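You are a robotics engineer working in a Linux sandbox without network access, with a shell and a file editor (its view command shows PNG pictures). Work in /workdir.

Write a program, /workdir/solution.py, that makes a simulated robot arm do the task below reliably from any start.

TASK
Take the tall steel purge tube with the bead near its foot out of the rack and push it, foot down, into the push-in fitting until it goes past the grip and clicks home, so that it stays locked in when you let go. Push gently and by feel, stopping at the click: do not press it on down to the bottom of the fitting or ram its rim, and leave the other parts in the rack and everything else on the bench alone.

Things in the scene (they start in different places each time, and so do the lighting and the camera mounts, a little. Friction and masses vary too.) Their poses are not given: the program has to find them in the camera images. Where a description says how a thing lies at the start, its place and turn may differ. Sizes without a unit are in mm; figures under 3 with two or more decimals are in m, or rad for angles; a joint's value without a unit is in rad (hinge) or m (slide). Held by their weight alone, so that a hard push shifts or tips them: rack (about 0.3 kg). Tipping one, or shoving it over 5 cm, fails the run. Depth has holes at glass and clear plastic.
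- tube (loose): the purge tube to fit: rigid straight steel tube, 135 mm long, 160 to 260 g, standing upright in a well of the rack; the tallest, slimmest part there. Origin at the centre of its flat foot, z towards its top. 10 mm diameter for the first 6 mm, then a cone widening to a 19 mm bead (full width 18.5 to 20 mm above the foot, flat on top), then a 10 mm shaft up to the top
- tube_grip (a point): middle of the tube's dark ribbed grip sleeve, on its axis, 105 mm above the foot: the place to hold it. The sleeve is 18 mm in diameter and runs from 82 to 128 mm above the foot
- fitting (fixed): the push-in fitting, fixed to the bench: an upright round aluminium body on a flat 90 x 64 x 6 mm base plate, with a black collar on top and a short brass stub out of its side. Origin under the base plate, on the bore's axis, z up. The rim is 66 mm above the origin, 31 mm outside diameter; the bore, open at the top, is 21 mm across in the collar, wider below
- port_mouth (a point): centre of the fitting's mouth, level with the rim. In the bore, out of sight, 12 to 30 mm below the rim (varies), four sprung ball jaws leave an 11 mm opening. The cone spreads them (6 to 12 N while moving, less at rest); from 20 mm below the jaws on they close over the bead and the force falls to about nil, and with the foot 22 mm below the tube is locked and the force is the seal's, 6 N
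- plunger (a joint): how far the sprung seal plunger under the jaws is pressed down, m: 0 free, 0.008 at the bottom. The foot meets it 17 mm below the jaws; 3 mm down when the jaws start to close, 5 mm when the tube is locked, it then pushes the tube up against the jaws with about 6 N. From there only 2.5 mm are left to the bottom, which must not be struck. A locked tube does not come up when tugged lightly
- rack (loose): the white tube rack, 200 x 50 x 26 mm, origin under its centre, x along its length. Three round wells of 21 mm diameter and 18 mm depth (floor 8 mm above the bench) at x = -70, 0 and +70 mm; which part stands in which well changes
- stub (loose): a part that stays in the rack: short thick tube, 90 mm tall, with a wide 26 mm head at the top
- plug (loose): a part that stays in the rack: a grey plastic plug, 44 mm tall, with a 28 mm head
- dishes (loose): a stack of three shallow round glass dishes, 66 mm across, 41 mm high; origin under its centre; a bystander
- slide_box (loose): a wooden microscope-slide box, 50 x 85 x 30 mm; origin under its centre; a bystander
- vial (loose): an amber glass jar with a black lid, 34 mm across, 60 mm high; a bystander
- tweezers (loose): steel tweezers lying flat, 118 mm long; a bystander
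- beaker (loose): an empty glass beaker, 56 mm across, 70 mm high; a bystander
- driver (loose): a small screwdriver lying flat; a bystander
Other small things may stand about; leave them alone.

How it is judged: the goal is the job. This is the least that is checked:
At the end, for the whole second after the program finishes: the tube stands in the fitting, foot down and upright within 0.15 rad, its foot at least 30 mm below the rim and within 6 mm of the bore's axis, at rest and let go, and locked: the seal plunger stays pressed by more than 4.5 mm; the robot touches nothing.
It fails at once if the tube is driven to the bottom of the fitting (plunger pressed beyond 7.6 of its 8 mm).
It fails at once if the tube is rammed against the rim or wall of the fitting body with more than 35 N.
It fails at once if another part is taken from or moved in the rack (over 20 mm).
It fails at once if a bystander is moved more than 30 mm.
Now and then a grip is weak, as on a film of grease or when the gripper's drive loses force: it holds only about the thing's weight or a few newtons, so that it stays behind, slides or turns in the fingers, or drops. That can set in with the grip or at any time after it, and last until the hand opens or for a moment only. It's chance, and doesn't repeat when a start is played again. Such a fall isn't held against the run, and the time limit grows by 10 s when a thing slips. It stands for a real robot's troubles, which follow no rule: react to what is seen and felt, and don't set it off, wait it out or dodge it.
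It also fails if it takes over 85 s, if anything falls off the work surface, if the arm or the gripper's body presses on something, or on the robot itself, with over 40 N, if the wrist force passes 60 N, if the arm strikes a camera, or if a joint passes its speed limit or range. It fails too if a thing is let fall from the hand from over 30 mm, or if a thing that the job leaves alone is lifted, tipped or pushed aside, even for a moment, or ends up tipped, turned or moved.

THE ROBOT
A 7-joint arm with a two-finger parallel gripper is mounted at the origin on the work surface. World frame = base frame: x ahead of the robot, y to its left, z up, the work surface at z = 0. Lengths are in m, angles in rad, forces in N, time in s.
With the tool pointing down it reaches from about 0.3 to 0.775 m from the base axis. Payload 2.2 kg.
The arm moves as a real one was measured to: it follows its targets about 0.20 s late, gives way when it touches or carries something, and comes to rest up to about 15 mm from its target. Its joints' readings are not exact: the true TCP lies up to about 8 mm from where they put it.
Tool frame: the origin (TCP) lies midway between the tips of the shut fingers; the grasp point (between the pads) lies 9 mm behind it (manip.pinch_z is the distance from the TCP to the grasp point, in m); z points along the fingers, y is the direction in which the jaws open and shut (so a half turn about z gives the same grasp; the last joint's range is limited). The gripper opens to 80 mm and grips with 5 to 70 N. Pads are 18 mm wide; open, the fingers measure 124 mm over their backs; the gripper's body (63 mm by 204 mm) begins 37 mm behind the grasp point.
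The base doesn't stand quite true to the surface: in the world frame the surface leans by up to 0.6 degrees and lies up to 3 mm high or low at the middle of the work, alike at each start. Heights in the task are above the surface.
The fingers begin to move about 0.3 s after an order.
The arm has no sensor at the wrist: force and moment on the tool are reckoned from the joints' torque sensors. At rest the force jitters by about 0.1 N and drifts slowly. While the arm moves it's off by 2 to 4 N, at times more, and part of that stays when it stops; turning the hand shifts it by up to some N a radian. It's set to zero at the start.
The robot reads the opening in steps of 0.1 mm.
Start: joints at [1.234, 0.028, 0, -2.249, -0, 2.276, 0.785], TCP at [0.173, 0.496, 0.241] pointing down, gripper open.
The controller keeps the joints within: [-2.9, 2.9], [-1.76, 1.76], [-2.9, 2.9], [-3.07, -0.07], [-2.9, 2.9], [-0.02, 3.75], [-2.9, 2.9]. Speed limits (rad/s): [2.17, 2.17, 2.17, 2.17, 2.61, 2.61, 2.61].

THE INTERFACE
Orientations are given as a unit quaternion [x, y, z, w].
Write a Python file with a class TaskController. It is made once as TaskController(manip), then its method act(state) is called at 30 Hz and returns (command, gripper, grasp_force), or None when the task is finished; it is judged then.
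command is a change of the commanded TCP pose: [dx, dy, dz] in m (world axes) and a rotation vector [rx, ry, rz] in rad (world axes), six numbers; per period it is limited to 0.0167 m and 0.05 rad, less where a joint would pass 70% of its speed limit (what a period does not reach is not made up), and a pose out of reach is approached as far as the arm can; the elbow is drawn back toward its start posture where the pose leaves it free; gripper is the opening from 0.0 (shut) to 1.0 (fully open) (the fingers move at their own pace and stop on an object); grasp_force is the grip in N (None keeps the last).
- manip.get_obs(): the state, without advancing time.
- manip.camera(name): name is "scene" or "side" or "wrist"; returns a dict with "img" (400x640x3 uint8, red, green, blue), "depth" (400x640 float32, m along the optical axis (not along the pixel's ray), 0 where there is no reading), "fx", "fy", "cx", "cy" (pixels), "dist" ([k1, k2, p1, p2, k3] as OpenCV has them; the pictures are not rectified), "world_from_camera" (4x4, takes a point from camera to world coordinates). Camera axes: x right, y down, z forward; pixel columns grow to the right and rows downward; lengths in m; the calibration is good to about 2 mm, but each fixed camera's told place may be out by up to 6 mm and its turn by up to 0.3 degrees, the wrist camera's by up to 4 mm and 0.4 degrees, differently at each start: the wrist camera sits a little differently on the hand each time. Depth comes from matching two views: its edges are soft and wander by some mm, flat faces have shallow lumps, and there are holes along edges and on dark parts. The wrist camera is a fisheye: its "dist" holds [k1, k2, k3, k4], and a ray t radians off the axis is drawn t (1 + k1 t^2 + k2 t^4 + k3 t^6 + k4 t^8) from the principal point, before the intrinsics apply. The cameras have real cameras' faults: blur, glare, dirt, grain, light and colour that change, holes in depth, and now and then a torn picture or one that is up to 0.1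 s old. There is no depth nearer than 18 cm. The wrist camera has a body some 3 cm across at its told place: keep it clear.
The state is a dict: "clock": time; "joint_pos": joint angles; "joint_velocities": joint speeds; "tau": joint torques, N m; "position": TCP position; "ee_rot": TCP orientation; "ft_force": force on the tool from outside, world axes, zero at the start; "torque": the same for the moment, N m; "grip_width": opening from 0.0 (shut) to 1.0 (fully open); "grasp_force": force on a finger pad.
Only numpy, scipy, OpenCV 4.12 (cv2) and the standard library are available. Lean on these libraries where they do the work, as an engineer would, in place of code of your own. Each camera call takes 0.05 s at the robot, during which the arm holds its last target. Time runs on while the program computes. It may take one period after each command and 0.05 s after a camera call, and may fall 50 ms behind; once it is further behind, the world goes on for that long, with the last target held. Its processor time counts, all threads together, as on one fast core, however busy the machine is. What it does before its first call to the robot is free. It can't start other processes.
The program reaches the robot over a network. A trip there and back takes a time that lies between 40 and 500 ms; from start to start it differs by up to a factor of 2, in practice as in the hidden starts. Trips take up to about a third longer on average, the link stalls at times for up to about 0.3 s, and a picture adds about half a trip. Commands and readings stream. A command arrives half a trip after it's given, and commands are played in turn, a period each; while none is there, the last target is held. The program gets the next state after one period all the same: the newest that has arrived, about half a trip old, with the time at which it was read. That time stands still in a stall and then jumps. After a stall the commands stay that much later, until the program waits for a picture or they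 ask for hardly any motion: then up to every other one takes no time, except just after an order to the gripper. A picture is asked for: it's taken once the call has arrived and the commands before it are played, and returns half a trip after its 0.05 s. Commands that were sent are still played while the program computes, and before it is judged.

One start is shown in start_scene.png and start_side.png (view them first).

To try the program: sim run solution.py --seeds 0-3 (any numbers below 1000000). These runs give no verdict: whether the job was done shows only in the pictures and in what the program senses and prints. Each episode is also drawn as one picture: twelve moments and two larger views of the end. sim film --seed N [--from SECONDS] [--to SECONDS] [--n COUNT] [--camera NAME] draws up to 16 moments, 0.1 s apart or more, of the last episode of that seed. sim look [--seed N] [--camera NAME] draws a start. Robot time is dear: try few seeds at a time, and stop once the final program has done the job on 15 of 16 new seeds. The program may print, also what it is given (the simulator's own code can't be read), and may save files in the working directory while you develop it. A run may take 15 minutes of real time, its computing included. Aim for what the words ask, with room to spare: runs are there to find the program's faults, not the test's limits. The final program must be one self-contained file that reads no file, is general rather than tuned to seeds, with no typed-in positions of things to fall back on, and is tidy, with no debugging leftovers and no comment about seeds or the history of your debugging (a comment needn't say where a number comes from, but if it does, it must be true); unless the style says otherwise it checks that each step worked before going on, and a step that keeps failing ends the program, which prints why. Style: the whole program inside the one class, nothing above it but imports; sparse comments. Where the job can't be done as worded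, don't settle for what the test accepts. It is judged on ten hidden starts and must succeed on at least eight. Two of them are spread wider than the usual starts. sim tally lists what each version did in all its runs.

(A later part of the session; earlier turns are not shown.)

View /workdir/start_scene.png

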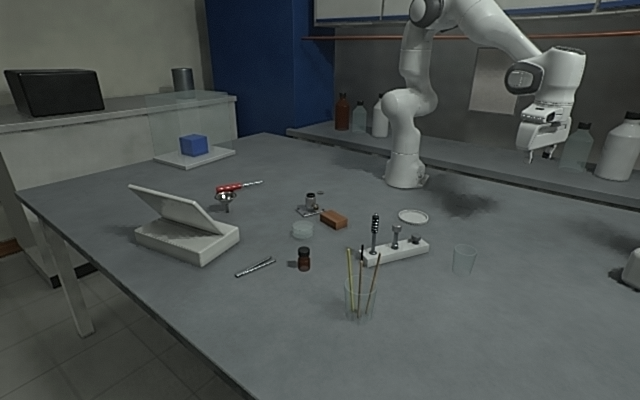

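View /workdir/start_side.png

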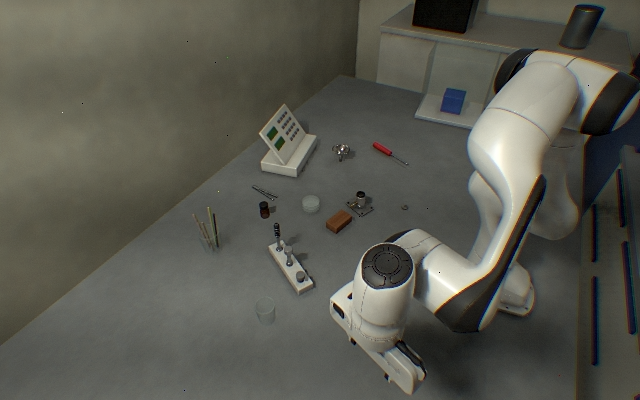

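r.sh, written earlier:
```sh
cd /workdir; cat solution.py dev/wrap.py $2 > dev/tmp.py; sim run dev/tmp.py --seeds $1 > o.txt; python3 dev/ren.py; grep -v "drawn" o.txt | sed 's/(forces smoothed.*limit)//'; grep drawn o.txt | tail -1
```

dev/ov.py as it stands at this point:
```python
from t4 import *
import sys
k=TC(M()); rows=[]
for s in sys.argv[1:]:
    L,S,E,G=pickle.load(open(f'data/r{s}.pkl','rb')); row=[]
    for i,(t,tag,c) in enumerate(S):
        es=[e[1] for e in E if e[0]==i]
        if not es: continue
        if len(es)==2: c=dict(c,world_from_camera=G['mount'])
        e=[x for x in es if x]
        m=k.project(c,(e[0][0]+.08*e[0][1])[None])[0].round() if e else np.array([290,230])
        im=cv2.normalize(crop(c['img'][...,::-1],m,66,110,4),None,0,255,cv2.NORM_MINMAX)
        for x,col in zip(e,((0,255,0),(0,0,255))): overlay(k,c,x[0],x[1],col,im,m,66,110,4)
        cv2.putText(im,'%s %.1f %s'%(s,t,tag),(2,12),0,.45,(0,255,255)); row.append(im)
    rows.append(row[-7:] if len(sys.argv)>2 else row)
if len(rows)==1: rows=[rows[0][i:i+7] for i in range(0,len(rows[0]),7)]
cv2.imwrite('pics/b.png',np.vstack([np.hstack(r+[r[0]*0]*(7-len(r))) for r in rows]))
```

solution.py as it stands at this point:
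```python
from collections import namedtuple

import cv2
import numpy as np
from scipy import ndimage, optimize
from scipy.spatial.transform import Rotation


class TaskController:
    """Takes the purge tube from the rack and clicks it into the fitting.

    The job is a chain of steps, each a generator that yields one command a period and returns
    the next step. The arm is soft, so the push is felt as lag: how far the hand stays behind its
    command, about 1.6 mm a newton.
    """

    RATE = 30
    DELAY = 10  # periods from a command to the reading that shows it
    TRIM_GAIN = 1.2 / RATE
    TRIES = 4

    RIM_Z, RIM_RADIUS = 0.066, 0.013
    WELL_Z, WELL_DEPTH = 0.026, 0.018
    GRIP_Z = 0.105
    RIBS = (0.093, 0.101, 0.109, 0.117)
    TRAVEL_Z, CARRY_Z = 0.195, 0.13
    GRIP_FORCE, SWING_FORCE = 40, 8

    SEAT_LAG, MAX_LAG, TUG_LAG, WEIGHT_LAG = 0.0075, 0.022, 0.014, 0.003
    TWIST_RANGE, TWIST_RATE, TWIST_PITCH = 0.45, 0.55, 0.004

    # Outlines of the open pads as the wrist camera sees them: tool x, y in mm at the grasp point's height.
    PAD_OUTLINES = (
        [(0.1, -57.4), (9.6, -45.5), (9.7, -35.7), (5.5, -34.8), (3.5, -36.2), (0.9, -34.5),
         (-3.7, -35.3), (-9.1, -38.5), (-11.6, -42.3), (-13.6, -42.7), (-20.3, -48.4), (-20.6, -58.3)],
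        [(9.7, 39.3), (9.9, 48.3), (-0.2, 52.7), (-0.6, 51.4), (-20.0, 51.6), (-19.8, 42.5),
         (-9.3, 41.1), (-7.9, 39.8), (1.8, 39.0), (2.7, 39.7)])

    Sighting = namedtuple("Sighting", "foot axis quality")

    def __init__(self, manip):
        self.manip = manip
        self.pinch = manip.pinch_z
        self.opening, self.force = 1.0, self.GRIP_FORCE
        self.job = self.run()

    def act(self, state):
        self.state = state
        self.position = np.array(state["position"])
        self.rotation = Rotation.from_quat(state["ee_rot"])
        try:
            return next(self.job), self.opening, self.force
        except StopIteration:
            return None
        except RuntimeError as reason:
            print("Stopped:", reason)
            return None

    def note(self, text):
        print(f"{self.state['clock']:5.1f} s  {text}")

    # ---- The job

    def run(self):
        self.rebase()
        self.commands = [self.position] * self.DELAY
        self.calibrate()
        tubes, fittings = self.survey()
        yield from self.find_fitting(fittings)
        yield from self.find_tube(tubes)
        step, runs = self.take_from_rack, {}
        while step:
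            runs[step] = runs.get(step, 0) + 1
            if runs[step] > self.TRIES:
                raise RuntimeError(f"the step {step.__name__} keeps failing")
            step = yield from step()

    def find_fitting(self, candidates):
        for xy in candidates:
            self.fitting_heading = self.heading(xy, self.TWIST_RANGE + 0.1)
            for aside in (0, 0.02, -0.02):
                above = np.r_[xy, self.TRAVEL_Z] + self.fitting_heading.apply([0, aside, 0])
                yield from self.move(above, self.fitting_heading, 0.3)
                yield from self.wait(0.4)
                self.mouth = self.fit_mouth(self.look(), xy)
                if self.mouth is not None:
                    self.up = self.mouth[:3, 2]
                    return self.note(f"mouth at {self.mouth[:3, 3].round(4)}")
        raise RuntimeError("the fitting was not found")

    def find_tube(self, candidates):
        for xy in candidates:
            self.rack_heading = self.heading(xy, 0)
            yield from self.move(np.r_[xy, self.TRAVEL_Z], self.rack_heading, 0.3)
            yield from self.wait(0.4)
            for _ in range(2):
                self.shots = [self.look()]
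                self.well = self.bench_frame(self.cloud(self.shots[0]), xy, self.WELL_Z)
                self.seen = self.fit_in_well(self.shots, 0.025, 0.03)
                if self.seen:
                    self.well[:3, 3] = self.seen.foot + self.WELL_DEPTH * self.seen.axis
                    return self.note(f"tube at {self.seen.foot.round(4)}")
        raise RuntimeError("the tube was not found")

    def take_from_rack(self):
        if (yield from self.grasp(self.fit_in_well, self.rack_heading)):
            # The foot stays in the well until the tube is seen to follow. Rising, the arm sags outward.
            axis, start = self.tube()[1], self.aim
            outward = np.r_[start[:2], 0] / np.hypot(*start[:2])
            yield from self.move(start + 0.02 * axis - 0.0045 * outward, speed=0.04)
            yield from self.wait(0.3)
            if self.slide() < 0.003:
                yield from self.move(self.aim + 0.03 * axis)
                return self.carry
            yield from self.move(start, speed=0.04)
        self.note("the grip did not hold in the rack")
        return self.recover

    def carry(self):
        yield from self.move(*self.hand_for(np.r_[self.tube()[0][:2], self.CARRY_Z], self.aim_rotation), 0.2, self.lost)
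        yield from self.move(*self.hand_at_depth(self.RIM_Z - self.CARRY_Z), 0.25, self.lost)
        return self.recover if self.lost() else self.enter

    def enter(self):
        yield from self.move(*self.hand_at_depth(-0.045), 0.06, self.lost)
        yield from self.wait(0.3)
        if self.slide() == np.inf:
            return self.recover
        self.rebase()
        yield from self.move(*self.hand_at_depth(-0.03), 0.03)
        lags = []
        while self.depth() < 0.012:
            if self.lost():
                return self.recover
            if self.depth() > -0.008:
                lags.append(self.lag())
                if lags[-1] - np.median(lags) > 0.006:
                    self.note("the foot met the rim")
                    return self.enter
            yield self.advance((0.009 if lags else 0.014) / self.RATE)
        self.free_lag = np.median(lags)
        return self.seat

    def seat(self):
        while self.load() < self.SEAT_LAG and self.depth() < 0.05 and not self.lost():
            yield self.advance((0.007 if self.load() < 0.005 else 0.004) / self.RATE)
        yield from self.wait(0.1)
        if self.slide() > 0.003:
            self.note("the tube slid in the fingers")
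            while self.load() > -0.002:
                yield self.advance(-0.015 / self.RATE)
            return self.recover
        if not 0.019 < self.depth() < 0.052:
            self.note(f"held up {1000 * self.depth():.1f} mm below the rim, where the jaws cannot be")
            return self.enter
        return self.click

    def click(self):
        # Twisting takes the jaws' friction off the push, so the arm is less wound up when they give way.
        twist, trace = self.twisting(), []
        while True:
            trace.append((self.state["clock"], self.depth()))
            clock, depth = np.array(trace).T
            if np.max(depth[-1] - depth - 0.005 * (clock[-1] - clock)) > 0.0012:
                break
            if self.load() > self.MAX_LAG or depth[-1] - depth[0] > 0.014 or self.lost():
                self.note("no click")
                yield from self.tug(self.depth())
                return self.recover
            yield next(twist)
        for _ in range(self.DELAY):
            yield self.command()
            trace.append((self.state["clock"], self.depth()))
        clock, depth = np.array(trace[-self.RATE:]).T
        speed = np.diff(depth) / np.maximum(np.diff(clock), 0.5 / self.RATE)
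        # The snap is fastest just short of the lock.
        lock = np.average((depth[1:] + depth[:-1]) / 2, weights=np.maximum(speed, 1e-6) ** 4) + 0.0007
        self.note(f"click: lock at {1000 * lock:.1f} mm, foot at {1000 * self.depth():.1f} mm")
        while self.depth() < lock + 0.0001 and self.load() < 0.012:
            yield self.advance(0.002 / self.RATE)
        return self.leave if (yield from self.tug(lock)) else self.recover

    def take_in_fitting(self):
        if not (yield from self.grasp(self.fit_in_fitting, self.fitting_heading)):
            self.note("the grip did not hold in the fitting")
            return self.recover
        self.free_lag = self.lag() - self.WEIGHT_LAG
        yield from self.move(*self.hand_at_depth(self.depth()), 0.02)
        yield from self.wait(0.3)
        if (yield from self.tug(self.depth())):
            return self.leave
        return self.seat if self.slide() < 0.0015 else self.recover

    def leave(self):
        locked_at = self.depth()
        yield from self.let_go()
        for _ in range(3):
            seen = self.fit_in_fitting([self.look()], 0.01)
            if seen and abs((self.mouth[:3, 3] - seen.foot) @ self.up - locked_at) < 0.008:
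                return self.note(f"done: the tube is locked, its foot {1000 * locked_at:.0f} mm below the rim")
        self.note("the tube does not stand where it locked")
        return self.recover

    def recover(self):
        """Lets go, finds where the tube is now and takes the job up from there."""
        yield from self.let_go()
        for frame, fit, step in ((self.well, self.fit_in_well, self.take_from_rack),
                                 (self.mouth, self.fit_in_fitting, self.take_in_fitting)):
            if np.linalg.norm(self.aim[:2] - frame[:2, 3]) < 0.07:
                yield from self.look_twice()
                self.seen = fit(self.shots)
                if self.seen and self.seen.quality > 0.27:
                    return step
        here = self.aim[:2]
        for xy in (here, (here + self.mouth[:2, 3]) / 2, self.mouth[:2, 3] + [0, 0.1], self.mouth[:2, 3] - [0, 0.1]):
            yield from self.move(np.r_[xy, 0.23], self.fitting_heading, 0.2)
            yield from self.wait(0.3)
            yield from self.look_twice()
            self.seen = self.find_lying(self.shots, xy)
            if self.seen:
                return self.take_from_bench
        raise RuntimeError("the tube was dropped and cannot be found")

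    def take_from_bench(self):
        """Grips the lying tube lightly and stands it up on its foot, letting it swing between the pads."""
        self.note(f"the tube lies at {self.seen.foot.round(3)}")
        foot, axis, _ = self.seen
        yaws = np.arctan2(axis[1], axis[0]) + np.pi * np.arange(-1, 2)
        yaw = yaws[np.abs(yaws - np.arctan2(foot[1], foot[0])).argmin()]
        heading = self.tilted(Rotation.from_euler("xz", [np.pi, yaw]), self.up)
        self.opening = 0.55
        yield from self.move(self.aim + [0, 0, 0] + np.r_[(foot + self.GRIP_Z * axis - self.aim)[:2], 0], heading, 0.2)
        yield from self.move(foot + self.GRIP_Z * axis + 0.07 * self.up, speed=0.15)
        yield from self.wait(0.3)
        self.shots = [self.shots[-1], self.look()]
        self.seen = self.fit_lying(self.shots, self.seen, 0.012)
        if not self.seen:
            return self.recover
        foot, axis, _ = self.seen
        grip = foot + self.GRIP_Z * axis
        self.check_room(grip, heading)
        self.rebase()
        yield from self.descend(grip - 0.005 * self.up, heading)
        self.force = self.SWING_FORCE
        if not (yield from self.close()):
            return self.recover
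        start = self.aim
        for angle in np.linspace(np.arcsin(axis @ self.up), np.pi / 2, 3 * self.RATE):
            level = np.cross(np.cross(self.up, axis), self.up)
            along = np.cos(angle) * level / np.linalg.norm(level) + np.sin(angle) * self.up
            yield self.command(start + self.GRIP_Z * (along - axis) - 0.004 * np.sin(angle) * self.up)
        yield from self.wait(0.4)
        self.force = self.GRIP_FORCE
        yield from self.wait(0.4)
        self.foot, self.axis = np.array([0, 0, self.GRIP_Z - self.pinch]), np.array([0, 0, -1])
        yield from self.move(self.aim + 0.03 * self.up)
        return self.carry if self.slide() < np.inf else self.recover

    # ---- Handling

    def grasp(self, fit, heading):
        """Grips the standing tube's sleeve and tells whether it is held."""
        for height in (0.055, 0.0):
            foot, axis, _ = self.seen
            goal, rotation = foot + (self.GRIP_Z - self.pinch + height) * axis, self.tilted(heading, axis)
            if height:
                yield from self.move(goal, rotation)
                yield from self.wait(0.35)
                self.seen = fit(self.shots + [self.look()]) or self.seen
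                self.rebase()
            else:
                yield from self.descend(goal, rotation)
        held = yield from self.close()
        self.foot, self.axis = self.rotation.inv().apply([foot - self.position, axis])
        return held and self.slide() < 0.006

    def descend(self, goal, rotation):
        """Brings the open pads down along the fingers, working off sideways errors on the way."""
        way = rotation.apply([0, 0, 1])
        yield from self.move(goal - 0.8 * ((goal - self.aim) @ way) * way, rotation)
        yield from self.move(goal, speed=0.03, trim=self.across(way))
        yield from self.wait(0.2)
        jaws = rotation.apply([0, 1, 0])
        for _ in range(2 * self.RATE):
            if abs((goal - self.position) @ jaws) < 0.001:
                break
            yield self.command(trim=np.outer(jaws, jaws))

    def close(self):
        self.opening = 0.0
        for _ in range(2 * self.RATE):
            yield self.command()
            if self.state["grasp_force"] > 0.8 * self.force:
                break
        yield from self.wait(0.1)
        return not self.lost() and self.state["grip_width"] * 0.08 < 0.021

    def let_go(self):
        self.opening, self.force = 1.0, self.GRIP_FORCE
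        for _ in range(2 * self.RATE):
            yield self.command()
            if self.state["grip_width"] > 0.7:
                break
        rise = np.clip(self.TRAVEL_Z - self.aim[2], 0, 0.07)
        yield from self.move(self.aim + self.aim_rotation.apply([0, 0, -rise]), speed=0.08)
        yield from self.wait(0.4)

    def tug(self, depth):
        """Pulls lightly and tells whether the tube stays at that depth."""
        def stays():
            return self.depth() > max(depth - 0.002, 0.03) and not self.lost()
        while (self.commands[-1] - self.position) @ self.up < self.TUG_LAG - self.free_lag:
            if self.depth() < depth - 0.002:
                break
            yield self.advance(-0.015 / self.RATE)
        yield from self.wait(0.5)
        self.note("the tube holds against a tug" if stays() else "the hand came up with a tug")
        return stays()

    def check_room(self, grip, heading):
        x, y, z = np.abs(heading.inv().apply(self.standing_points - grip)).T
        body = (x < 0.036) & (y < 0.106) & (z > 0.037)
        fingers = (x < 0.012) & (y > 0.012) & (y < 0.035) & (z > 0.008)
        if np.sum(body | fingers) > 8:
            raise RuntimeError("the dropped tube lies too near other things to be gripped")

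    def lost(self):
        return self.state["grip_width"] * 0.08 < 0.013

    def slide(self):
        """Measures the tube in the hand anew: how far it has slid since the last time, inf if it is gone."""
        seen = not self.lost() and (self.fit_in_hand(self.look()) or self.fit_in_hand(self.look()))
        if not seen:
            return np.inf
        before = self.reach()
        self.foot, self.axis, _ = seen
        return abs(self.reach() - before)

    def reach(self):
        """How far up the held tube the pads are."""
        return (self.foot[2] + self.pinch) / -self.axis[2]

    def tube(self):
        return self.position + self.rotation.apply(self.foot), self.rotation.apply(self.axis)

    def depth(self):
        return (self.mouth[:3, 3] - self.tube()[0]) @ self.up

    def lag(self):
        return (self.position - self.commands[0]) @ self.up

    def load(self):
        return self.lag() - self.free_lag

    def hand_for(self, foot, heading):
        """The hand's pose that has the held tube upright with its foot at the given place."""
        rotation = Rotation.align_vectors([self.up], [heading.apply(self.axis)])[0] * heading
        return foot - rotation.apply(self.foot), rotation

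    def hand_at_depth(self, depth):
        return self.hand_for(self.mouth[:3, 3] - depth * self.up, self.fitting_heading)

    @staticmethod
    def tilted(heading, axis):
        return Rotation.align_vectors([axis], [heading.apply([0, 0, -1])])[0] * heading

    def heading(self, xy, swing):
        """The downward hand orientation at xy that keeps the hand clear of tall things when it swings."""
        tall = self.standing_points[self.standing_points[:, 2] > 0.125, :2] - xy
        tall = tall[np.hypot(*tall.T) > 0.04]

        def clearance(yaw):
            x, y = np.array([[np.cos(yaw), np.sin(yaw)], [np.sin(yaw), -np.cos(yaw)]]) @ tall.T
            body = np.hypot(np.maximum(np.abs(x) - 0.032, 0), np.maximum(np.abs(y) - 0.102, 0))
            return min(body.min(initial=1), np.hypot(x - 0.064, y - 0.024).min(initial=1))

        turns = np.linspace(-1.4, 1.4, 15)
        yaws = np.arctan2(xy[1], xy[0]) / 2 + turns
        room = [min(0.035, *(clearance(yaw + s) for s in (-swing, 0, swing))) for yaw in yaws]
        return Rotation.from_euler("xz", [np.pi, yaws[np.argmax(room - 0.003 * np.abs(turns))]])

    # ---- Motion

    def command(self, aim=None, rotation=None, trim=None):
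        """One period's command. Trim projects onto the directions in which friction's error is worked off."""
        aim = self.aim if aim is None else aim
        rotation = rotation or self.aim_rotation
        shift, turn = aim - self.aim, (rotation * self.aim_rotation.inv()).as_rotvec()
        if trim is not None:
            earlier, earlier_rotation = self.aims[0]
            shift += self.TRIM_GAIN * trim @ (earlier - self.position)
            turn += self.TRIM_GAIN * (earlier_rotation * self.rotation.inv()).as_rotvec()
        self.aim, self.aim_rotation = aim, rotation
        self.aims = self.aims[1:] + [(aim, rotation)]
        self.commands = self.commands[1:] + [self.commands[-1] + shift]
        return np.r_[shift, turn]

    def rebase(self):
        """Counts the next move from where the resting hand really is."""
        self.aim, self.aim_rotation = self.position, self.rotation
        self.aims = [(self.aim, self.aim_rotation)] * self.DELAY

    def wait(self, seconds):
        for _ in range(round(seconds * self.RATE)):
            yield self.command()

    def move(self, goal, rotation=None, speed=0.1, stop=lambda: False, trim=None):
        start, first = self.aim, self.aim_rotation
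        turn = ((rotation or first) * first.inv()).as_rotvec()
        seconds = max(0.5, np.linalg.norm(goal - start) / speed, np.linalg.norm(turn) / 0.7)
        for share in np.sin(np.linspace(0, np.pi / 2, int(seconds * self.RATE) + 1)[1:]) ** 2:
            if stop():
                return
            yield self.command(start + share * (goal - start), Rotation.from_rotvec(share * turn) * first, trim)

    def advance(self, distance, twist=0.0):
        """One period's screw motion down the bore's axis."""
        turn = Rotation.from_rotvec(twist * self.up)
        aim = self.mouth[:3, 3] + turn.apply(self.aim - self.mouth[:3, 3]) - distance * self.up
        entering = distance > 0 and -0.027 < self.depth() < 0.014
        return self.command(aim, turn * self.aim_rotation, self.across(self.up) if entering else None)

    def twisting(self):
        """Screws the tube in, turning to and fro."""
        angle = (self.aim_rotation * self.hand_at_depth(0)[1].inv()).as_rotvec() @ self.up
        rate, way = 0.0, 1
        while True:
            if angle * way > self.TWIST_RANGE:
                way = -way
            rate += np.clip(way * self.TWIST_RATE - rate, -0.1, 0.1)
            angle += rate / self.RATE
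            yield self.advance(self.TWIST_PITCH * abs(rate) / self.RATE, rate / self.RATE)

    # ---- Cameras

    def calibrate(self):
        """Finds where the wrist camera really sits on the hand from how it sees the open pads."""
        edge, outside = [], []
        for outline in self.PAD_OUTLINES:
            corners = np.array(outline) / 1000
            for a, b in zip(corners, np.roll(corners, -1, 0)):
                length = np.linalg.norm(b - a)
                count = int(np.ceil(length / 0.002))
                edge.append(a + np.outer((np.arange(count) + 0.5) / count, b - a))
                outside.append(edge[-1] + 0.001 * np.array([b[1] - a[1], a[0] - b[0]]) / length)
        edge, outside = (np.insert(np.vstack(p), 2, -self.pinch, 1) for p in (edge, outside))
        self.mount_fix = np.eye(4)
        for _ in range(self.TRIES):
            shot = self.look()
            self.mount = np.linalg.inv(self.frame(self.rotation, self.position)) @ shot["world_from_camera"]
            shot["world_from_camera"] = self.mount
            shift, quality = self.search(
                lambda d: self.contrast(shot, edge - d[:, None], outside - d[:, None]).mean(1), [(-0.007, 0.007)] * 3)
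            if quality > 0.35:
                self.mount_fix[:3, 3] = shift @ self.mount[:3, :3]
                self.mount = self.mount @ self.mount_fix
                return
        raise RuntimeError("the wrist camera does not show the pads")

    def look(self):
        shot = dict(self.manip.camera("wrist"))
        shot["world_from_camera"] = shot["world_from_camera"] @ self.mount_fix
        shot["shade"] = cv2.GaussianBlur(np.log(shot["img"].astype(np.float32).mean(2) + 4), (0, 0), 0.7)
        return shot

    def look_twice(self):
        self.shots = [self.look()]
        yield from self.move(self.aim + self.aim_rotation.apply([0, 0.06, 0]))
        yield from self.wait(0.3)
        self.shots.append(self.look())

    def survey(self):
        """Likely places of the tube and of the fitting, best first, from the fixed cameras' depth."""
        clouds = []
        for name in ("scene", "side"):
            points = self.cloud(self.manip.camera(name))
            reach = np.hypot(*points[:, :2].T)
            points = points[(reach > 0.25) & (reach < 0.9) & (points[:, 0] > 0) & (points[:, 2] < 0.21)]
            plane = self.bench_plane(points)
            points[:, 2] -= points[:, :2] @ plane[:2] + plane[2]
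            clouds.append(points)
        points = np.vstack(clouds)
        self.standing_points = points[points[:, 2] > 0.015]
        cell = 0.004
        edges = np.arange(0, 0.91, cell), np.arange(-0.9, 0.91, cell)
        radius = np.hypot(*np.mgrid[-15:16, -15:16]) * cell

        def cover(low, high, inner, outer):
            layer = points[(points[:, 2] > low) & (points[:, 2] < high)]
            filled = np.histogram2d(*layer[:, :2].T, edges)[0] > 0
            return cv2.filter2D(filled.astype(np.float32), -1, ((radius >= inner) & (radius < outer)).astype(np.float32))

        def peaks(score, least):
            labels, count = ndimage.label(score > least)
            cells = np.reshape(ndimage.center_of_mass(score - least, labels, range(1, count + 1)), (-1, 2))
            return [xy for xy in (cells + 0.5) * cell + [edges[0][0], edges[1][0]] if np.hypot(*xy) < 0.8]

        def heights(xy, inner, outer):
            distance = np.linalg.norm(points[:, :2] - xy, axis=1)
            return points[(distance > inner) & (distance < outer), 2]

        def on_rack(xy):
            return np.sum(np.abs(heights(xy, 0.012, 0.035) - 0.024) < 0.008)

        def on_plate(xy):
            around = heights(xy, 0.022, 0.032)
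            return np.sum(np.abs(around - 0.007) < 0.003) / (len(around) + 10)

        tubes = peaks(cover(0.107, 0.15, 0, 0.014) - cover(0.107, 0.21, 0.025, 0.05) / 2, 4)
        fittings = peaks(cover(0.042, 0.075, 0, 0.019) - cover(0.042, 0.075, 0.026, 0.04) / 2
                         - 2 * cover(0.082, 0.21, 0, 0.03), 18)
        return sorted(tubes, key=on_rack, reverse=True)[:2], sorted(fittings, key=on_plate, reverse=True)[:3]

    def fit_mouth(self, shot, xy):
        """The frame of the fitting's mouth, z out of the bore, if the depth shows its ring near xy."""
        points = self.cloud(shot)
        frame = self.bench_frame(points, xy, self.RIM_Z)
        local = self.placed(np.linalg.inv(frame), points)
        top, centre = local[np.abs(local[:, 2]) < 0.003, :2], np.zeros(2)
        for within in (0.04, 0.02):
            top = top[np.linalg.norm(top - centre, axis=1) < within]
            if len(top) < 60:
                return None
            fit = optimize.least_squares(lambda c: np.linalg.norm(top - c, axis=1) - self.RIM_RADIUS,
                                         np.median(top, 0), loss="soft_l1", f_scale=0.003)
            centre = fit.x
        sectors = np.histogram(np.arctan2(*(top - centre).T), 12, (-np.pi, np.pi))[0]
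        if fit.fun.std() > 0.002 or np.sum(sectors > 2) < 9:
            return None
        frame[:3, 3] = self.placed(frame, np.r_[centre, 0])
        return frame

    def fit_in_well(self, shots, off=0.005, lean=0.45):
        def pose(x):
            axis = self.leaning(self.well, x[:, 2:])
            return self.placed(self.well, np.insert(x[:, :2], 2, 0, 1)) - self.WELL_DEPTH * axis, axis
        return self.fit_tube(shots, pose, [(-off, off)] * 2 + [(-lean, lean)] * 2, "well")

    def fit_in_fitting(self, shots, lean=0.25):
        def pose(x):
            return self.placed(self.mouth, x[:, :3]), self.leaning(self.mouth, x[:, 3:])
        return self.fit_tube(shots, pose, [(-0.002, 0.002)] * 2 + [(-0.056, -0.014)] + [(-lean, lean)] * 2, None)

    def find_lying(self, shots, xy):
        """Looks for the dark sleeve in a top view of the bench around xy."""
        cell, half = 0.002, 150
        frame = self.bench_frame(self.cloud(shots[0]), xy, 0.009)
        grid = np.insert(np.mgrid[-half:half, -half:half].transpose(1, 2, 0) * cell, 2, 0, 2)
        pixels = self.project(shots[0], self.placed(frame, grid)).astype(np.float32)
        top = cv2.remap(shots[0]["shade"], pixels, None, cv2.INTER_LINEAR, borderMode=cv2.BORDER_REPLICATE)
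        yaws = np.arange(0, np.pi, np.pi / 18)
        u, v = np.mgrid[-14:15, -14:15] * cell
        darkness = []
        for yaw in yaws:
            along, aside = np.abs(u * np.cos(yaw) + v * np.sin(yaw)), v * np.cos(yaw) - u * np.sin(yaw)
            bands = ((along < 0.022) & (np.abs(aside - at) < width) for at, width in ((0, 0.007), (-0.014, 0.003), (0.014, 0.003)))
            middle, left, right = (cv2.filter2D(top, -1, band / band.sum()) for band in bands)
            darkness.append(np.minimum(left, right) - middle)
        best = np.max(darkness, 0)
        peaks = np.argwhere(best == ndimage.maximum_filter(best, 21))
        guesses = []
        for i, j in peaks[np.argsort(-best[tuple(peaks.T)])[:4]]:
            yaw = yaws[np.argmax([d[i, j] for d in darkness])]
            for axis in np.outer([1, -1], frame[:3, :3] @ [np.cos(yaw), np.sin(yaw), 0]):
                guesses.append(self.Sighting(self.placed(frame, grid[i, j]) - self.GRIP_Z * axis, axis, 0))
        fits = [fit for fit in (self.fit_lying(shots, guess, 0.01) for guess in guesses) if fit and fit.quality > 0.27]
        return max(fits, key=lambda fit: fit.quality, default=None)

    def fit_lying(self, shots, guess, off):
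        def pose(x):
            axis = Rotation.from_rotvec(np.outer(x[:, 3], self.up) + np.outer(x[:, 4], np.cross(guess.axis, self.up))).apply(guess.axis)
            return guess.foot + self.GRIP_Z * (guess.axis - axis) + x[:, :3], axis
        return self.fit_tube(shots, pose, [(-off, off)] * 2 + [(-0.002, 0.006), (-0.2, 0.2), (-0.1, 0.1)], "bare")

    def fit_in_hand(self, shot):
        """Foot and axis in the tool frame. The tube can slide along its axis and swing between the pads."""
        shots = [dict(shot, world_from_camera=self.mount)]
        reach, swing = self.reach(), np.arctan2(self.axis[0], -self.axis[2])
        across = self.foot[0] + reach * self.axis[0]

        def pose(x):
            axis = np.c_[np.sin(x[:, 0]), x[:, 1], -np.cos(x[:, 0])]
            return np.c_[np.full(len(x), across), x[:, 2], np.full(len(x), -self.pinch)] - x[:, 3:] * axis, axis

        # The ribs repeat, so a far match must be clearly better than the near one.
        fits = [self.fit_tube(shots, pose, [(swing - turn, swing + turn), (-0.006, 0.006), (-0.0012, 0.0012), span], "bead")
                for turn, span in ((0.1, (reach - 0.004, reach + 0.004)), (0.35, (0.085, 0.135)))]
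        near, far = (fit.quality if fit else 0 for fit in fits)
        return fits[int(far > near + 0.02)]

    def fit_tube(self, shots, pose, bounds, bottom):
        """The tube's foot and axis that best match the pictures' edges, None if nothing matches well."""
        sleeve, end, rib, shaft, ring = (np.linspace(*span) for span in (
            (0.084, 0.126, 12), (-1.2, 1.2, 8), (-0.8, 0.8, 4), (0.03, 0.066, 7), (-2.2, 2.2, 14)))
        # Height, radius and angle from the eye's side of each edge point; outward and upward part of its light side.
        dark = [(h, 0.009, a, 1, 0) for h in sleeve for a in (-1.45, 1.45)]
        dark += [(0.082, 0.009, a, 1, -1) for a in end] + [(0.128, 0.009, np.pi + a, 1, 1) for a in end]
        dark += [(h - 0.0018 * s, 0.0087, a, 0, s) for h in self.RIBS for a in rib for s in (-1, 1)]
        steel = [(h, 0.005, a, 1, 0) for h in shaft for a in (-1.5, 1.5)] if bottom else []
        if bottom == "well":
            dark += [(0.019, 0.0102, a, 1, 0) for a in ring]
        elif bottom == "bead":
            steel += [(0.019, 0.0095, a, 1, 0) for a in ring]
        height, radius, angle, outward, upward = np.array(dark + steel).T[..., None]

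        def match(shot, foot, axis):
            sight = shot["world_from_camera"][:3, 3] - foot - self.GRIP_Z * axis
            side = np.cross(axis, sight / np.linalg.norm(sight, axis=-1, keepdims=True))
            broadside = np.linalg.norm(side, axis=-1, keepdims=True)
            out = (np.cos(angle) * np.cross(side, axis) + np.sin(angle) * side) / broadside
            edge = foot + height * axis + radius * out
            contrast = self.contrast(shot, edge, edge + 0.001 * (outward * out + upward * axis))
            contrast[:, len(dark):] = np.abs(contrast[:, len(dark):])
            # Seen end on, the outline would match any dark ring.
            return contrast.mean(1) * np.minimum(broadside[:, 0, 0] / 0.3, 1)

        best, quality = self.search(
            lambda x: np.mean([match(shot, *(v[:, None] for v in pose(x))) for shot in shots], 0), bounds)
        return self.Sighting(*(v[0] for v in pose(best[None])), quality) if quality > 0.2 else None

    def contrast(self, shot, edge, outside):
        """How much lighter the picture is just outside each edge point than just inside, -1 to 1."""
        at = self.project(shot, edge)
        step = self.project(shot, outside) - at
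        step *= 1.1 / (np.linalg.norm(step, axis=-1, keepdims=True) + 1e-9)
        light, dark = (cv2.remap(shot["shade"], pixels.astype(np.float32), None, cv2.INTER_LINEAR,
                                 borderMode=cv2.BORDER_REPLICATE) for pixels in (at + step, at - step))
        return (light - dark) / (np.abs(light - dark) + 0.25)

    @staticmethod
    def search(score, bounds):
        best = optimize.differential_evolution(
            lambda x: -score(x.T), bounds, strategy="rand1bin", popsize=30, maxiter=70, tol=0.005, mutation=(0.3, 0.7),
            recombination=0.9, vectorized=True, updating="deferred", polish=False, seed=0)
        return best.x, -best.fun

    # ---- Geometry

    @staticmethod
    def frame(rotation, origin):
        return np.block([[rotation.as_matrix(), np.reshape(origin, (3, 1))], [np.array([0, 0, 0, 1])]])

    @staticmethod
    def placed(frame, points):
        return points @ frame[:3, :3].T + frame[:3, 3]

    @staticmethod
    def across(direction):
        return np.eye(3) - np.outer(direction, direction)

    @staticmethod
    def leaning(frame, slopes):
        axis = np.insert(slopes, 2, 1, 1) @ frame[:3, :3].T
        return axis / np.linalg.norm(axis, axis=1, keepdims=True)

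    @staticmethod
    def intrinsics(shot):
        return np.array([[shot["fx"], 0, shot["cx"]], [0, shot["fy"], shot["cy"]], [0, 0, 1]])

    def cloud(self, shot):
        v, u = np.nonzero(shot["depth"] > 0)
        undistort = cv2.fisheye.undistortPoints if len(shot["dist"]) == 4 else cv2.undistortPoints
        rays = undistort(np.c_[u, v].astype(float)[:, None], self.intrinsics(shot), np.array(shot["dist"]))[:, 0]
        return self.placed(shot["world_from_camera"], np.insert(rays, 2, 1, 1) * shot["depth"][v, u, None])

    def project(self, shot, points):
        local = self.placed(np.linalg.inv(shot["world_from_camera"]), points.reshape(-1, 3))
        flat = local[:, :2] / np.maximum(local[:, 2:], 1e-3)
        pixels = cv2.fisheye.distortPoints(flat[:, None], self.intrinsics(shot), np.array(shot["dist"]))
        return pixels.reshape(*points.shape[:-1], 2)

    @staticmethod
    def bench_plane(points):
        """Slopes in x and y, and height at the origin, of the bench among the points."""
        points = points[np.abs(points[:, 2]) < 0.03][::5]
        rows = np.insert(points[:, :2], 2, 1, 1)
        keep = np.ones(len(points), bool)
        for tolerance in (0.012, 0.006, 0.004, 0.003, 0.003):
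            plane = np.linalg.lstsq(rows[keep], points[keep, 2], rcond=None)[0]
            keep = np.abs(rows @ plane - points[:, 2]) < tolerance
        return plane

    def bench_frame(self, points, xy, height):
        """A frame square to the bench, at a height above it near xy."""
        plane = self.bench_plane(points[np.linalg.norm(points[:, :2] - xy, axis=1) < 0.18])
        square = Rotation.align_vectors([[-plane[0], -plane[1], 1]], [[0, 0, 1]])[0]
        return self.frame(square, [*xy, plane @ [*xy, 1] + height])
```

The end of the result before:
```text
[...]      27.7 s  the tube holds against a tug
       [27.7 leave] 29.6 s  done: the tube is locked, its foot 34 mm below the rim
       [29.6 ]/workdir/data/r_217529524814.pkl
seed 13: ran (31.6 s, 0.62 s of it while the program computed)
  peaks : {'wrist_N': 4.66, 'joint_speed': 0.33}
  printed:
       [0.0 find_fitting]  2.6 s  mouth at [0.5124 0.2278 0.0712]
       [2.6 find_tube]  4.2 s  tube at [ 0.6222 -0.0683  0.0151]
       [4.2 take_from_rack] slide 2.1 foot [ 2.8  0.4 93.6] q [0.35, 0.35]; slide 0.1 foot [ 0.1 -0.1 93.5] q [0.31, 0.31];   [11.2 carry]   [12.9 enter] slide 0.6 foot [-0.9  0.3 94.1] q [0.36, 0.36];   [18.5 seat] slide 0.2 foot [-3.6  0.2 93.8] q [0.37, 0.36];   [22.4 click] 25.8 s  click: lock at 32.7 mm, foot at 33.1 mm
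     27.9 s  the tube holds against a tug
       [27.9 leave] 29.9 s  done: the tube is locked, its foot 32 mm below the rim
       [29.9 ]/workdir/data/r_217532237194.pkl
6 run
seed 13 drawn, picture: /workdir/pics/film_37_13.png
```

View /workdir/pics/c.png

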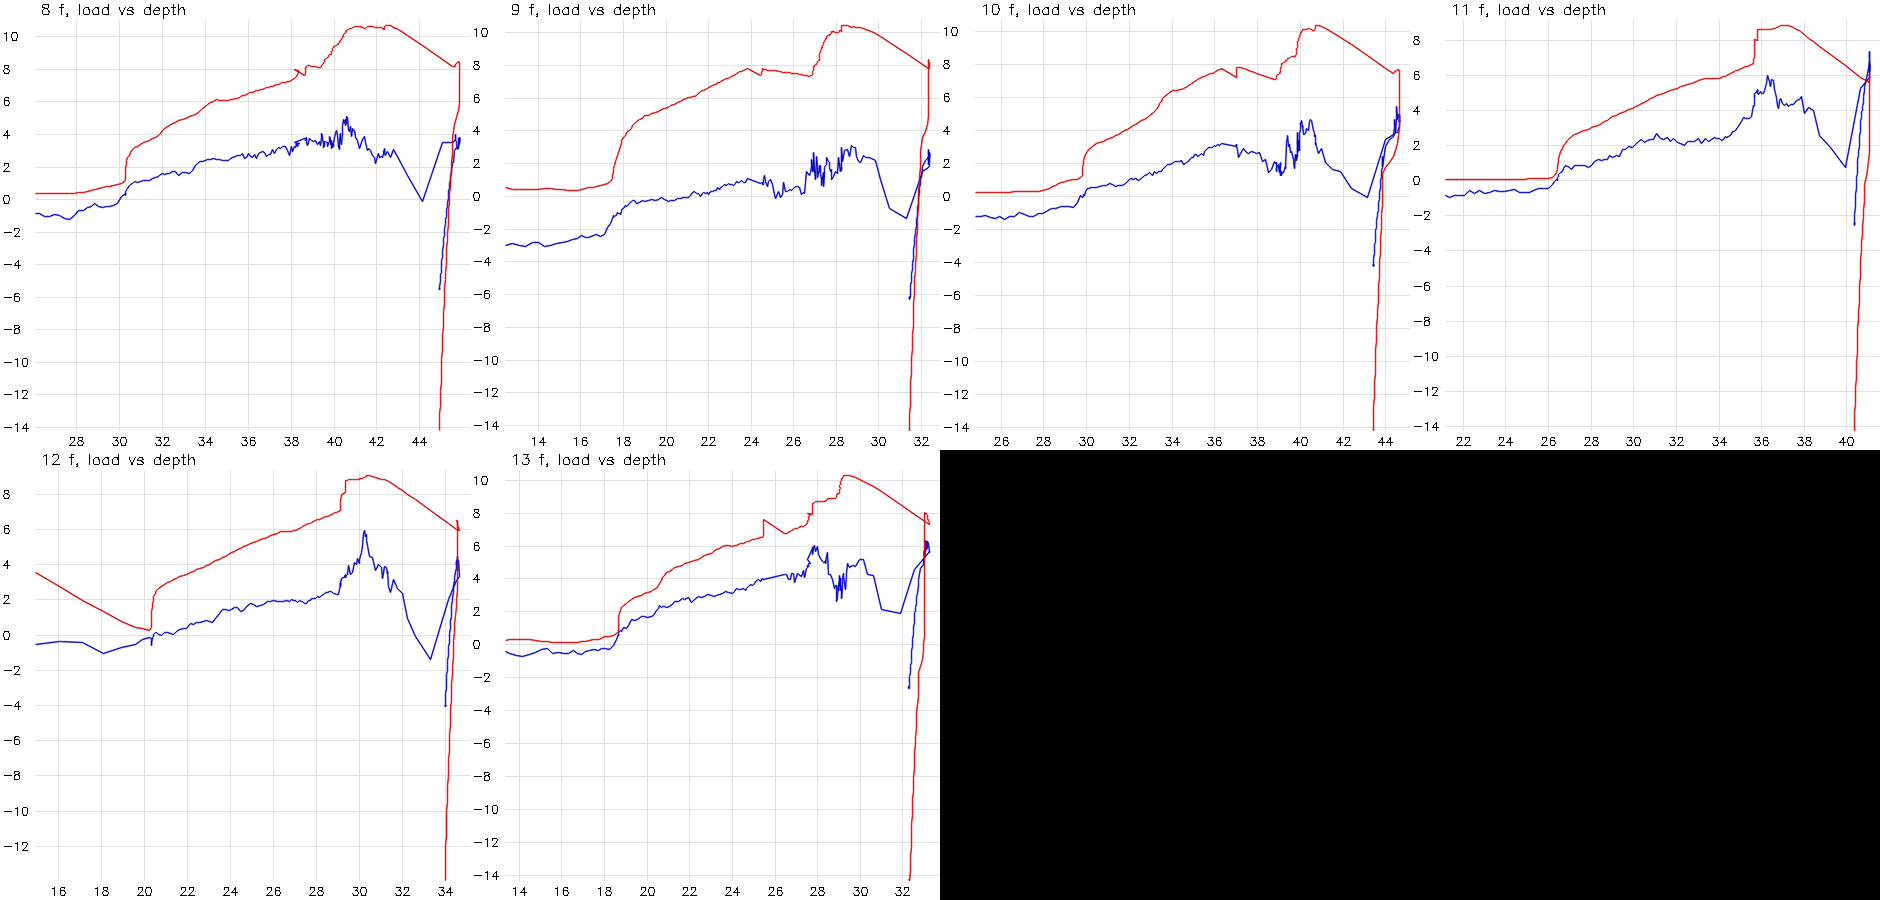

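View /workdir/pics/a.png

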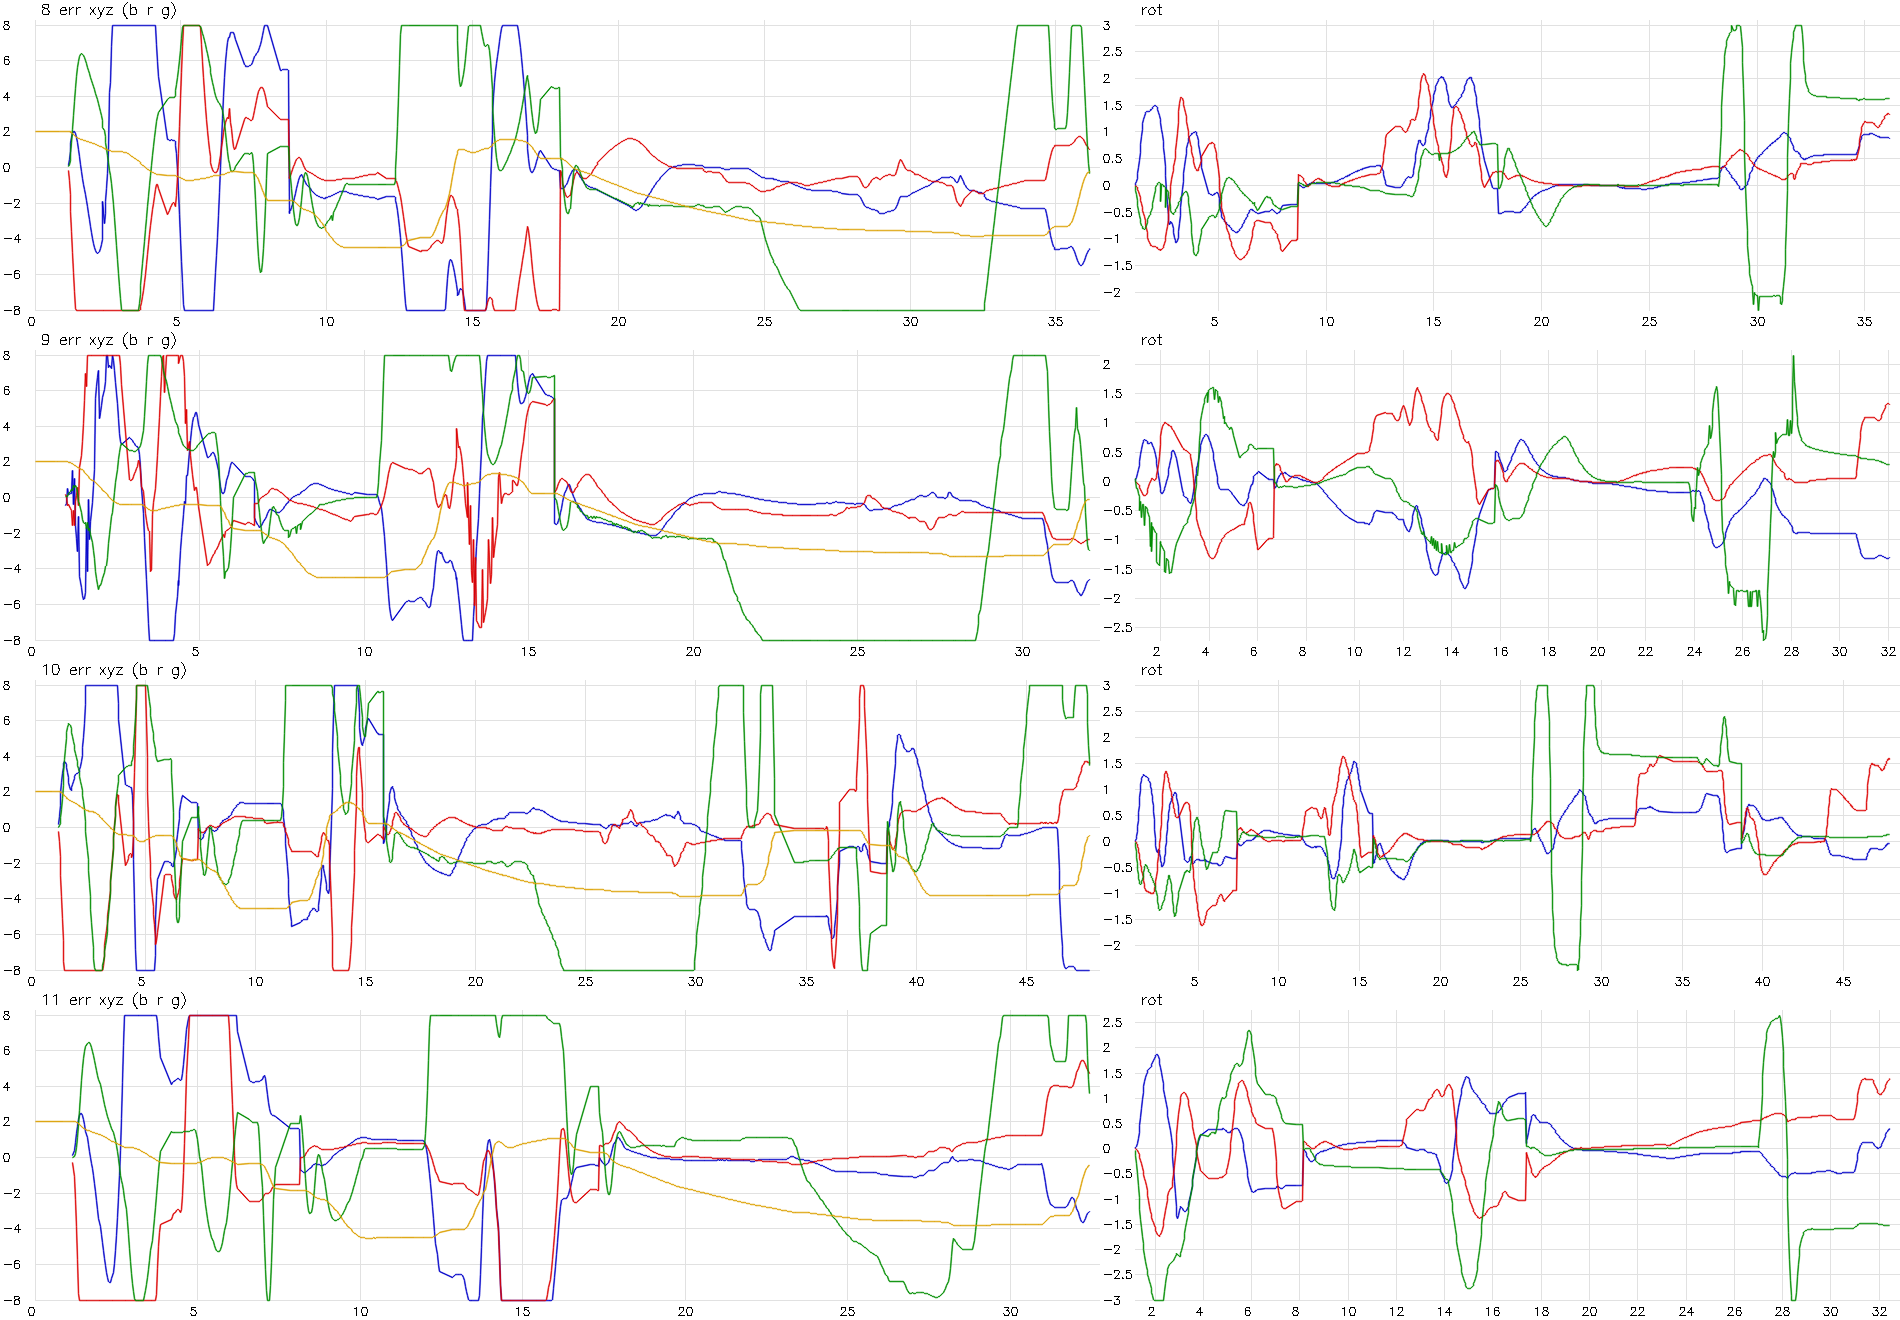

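```bash
cd /workdir; python3 - <<'E'
import pickle,numpy as np
for s in range(8,14):
    L,S,E,G=pickle.load(open(f'data/r{s}.pkl','rb')); m=G['mouth']
    print(s,[(S[i][1],((m[:3,3]-e[0])@m[:3,:3]*1e3).round(1).tolist(),round(float(e[2]),2)) if e else None for i,e in E if S[i][1] in('leave','recover')],round(max(l['depth'] for l in L if l['tag']=='click')*1e3,1))
E
python3 dev/ov.py 10; cp pics/b.png pics/c.png
sed -i 's/RIBS = (0.093, 0.101, 0.109, 0.117)/RIBS = (0.094, 0.102, 0.110, 0.118)/; s/max(depth - 0.002, 0.03)/max(depth - 0.002, 0.028)/' solution.py
bash dev/r.sh 8,9,11 dev/drop.py
```

View /workdir/pics/c.png

```text
8 [('leave', [1.4, -2.0, 52.3], 0.39)] 45.9
9 [('leave', [1.9, -1.1, 39.0], 0.4)] 32.4
10 [('leave', [1.6, -1.6, 53.5], 0.35), ('leave', [2.0, -1.8, 54.0], 0.35), ('leave', [2.0, -1.4, 53.1], 0.35), ('recover', [0.5, -1.8, 50.4], 0.39), ('leave', [2.0, 0.0, 51.2], 0.39)] 44.7
11 [('leave', [1.9, -0.7, 45.9], 0.39)] 41.1
12 [('leave', [1.9, -0.3, 41.0], 0.43)] 34.7
13 [('leave', [1.4, -1.5, 39.0], 0.44)] 33.3
seed 8: ran (45.06 s, 3.51 s of it while the program computed)
  peaks : {'wrist_N': 2.72, 'joint_speed': 0.6}
  printed:
       [0.0 find_fitting]  4.2 s  mouth at [ 0.6215 -0.309   0.0741]
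       [4.2 find_tube]  6.8 s  tube at [0.4816 0.2742 0.0131]
       [6.8 take_from_rack] slide 1.4 foot [ 0.2  0.5 95.7] q [0.34, 0.34]; slide 0.1 foot [ 0.4  0.6 95.6] q [0.34, 0.34];   [13.7 carry]   [16.3 recover] 21.8 s  the tube lies at [ 0.404 -0.475  0.021]
       [21.8 take_from_bench] slide inf foot [ 0.   0.  96.2] q [None, None];   [34.1 recover] 38.9 s  the tube lies at [ 0.604 -0.376  0.022]
       [38.9 take_from_bench]Stopped: the dropped tube lies too near other things to be gripped
       [43.3 ]/workdir/data/r_217691490924.pkl
seed 9: ran (25.92 s, 1.79 s of it while the program computed)
  peaks : {'wrist_N': 3.58, 'joint_speed': 0.48}
  printed:
       [0.0 find_fitting]  2.6 s  mouth at [0.6099 0.2526 0.0719]
       [2.6 find_tube]  5.0 s  tube at [ 0.4534 -0.2596  0.0136]
       [5.0 take_from_rack] slide 1.6 foot [-3.4  1.1 94.5] q [0.33, 0.33]; slide 0.0 foot [-3.6  1.2 94.5] q [0.32, 0.32];   [11.7 carry]   [14.2 recover] 19.6 s  the tube lies at [0.554 0.13  0.022]
       [19.6 take_from_bench]Stopped: the dropped tube lies too near other things to be gripped
       [24.2 ]/workdir/data/r_217649518263.pkl
seed 11: stopped at 85.00 s: out of time (85.0 s, 6.62 s of it while the program computed)
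  peaks : {'wrist_N': 4.97, 'joint_speed': 0.46}
  printed:
       [0.0 find_fitting]  3.9 s  mouth at [ 0.4115 -0.2739  0.0708]
       [3.9 find_tube]  6.2 s  tube at [0.6438 0.1827 0.014 ]
       [6.2 take_from_rack] slide 1.1 foot [ 0.1 -0.3 94.3] q [0.4, 0.4]; slide 0.4 foot [-1.3 -0.1 94.7] q [0.39, 0.39];   [13.4 carry]   [15.9 enter] slide inf foot [-1.3 -0.1 94.7] q [0.39, 0.39];   [16.3 recover] 22.0 s  the tube lies at [ 0.509 -0.101  0.018]
       [22.0 take_from_bench] slide 9.2 foot [ 21.7  -1.8 103.3] q [None, 0.25];   [34.5 carry]   [37.0 enter] slide 3.7 foot [57.5 -1.6 94. ] q [0.24, 0.27];   [42.7 seat] slide 1.4 foot [87.1 -1.7 72.6] q [0.32, 0.37];   [48.2 click] 49.6 s  click: lock at 54.0 mm, foot at 56.4 mm
     50.9 s  the hand came up with a tug
       [50.9 recover] 56.9 s  the tube lies at [ 0.515  0.045 -0.006]
       [56.9 take_from_bench]   [61.9 recover] 72.1 s  the tube lies at [ 0.623 -0.468  0.015]
       [72.1 take_from_bench]   [80.1 recover]
3 run
seed 11 drawn, picture: /workdir/pics/film_40_11.png
```

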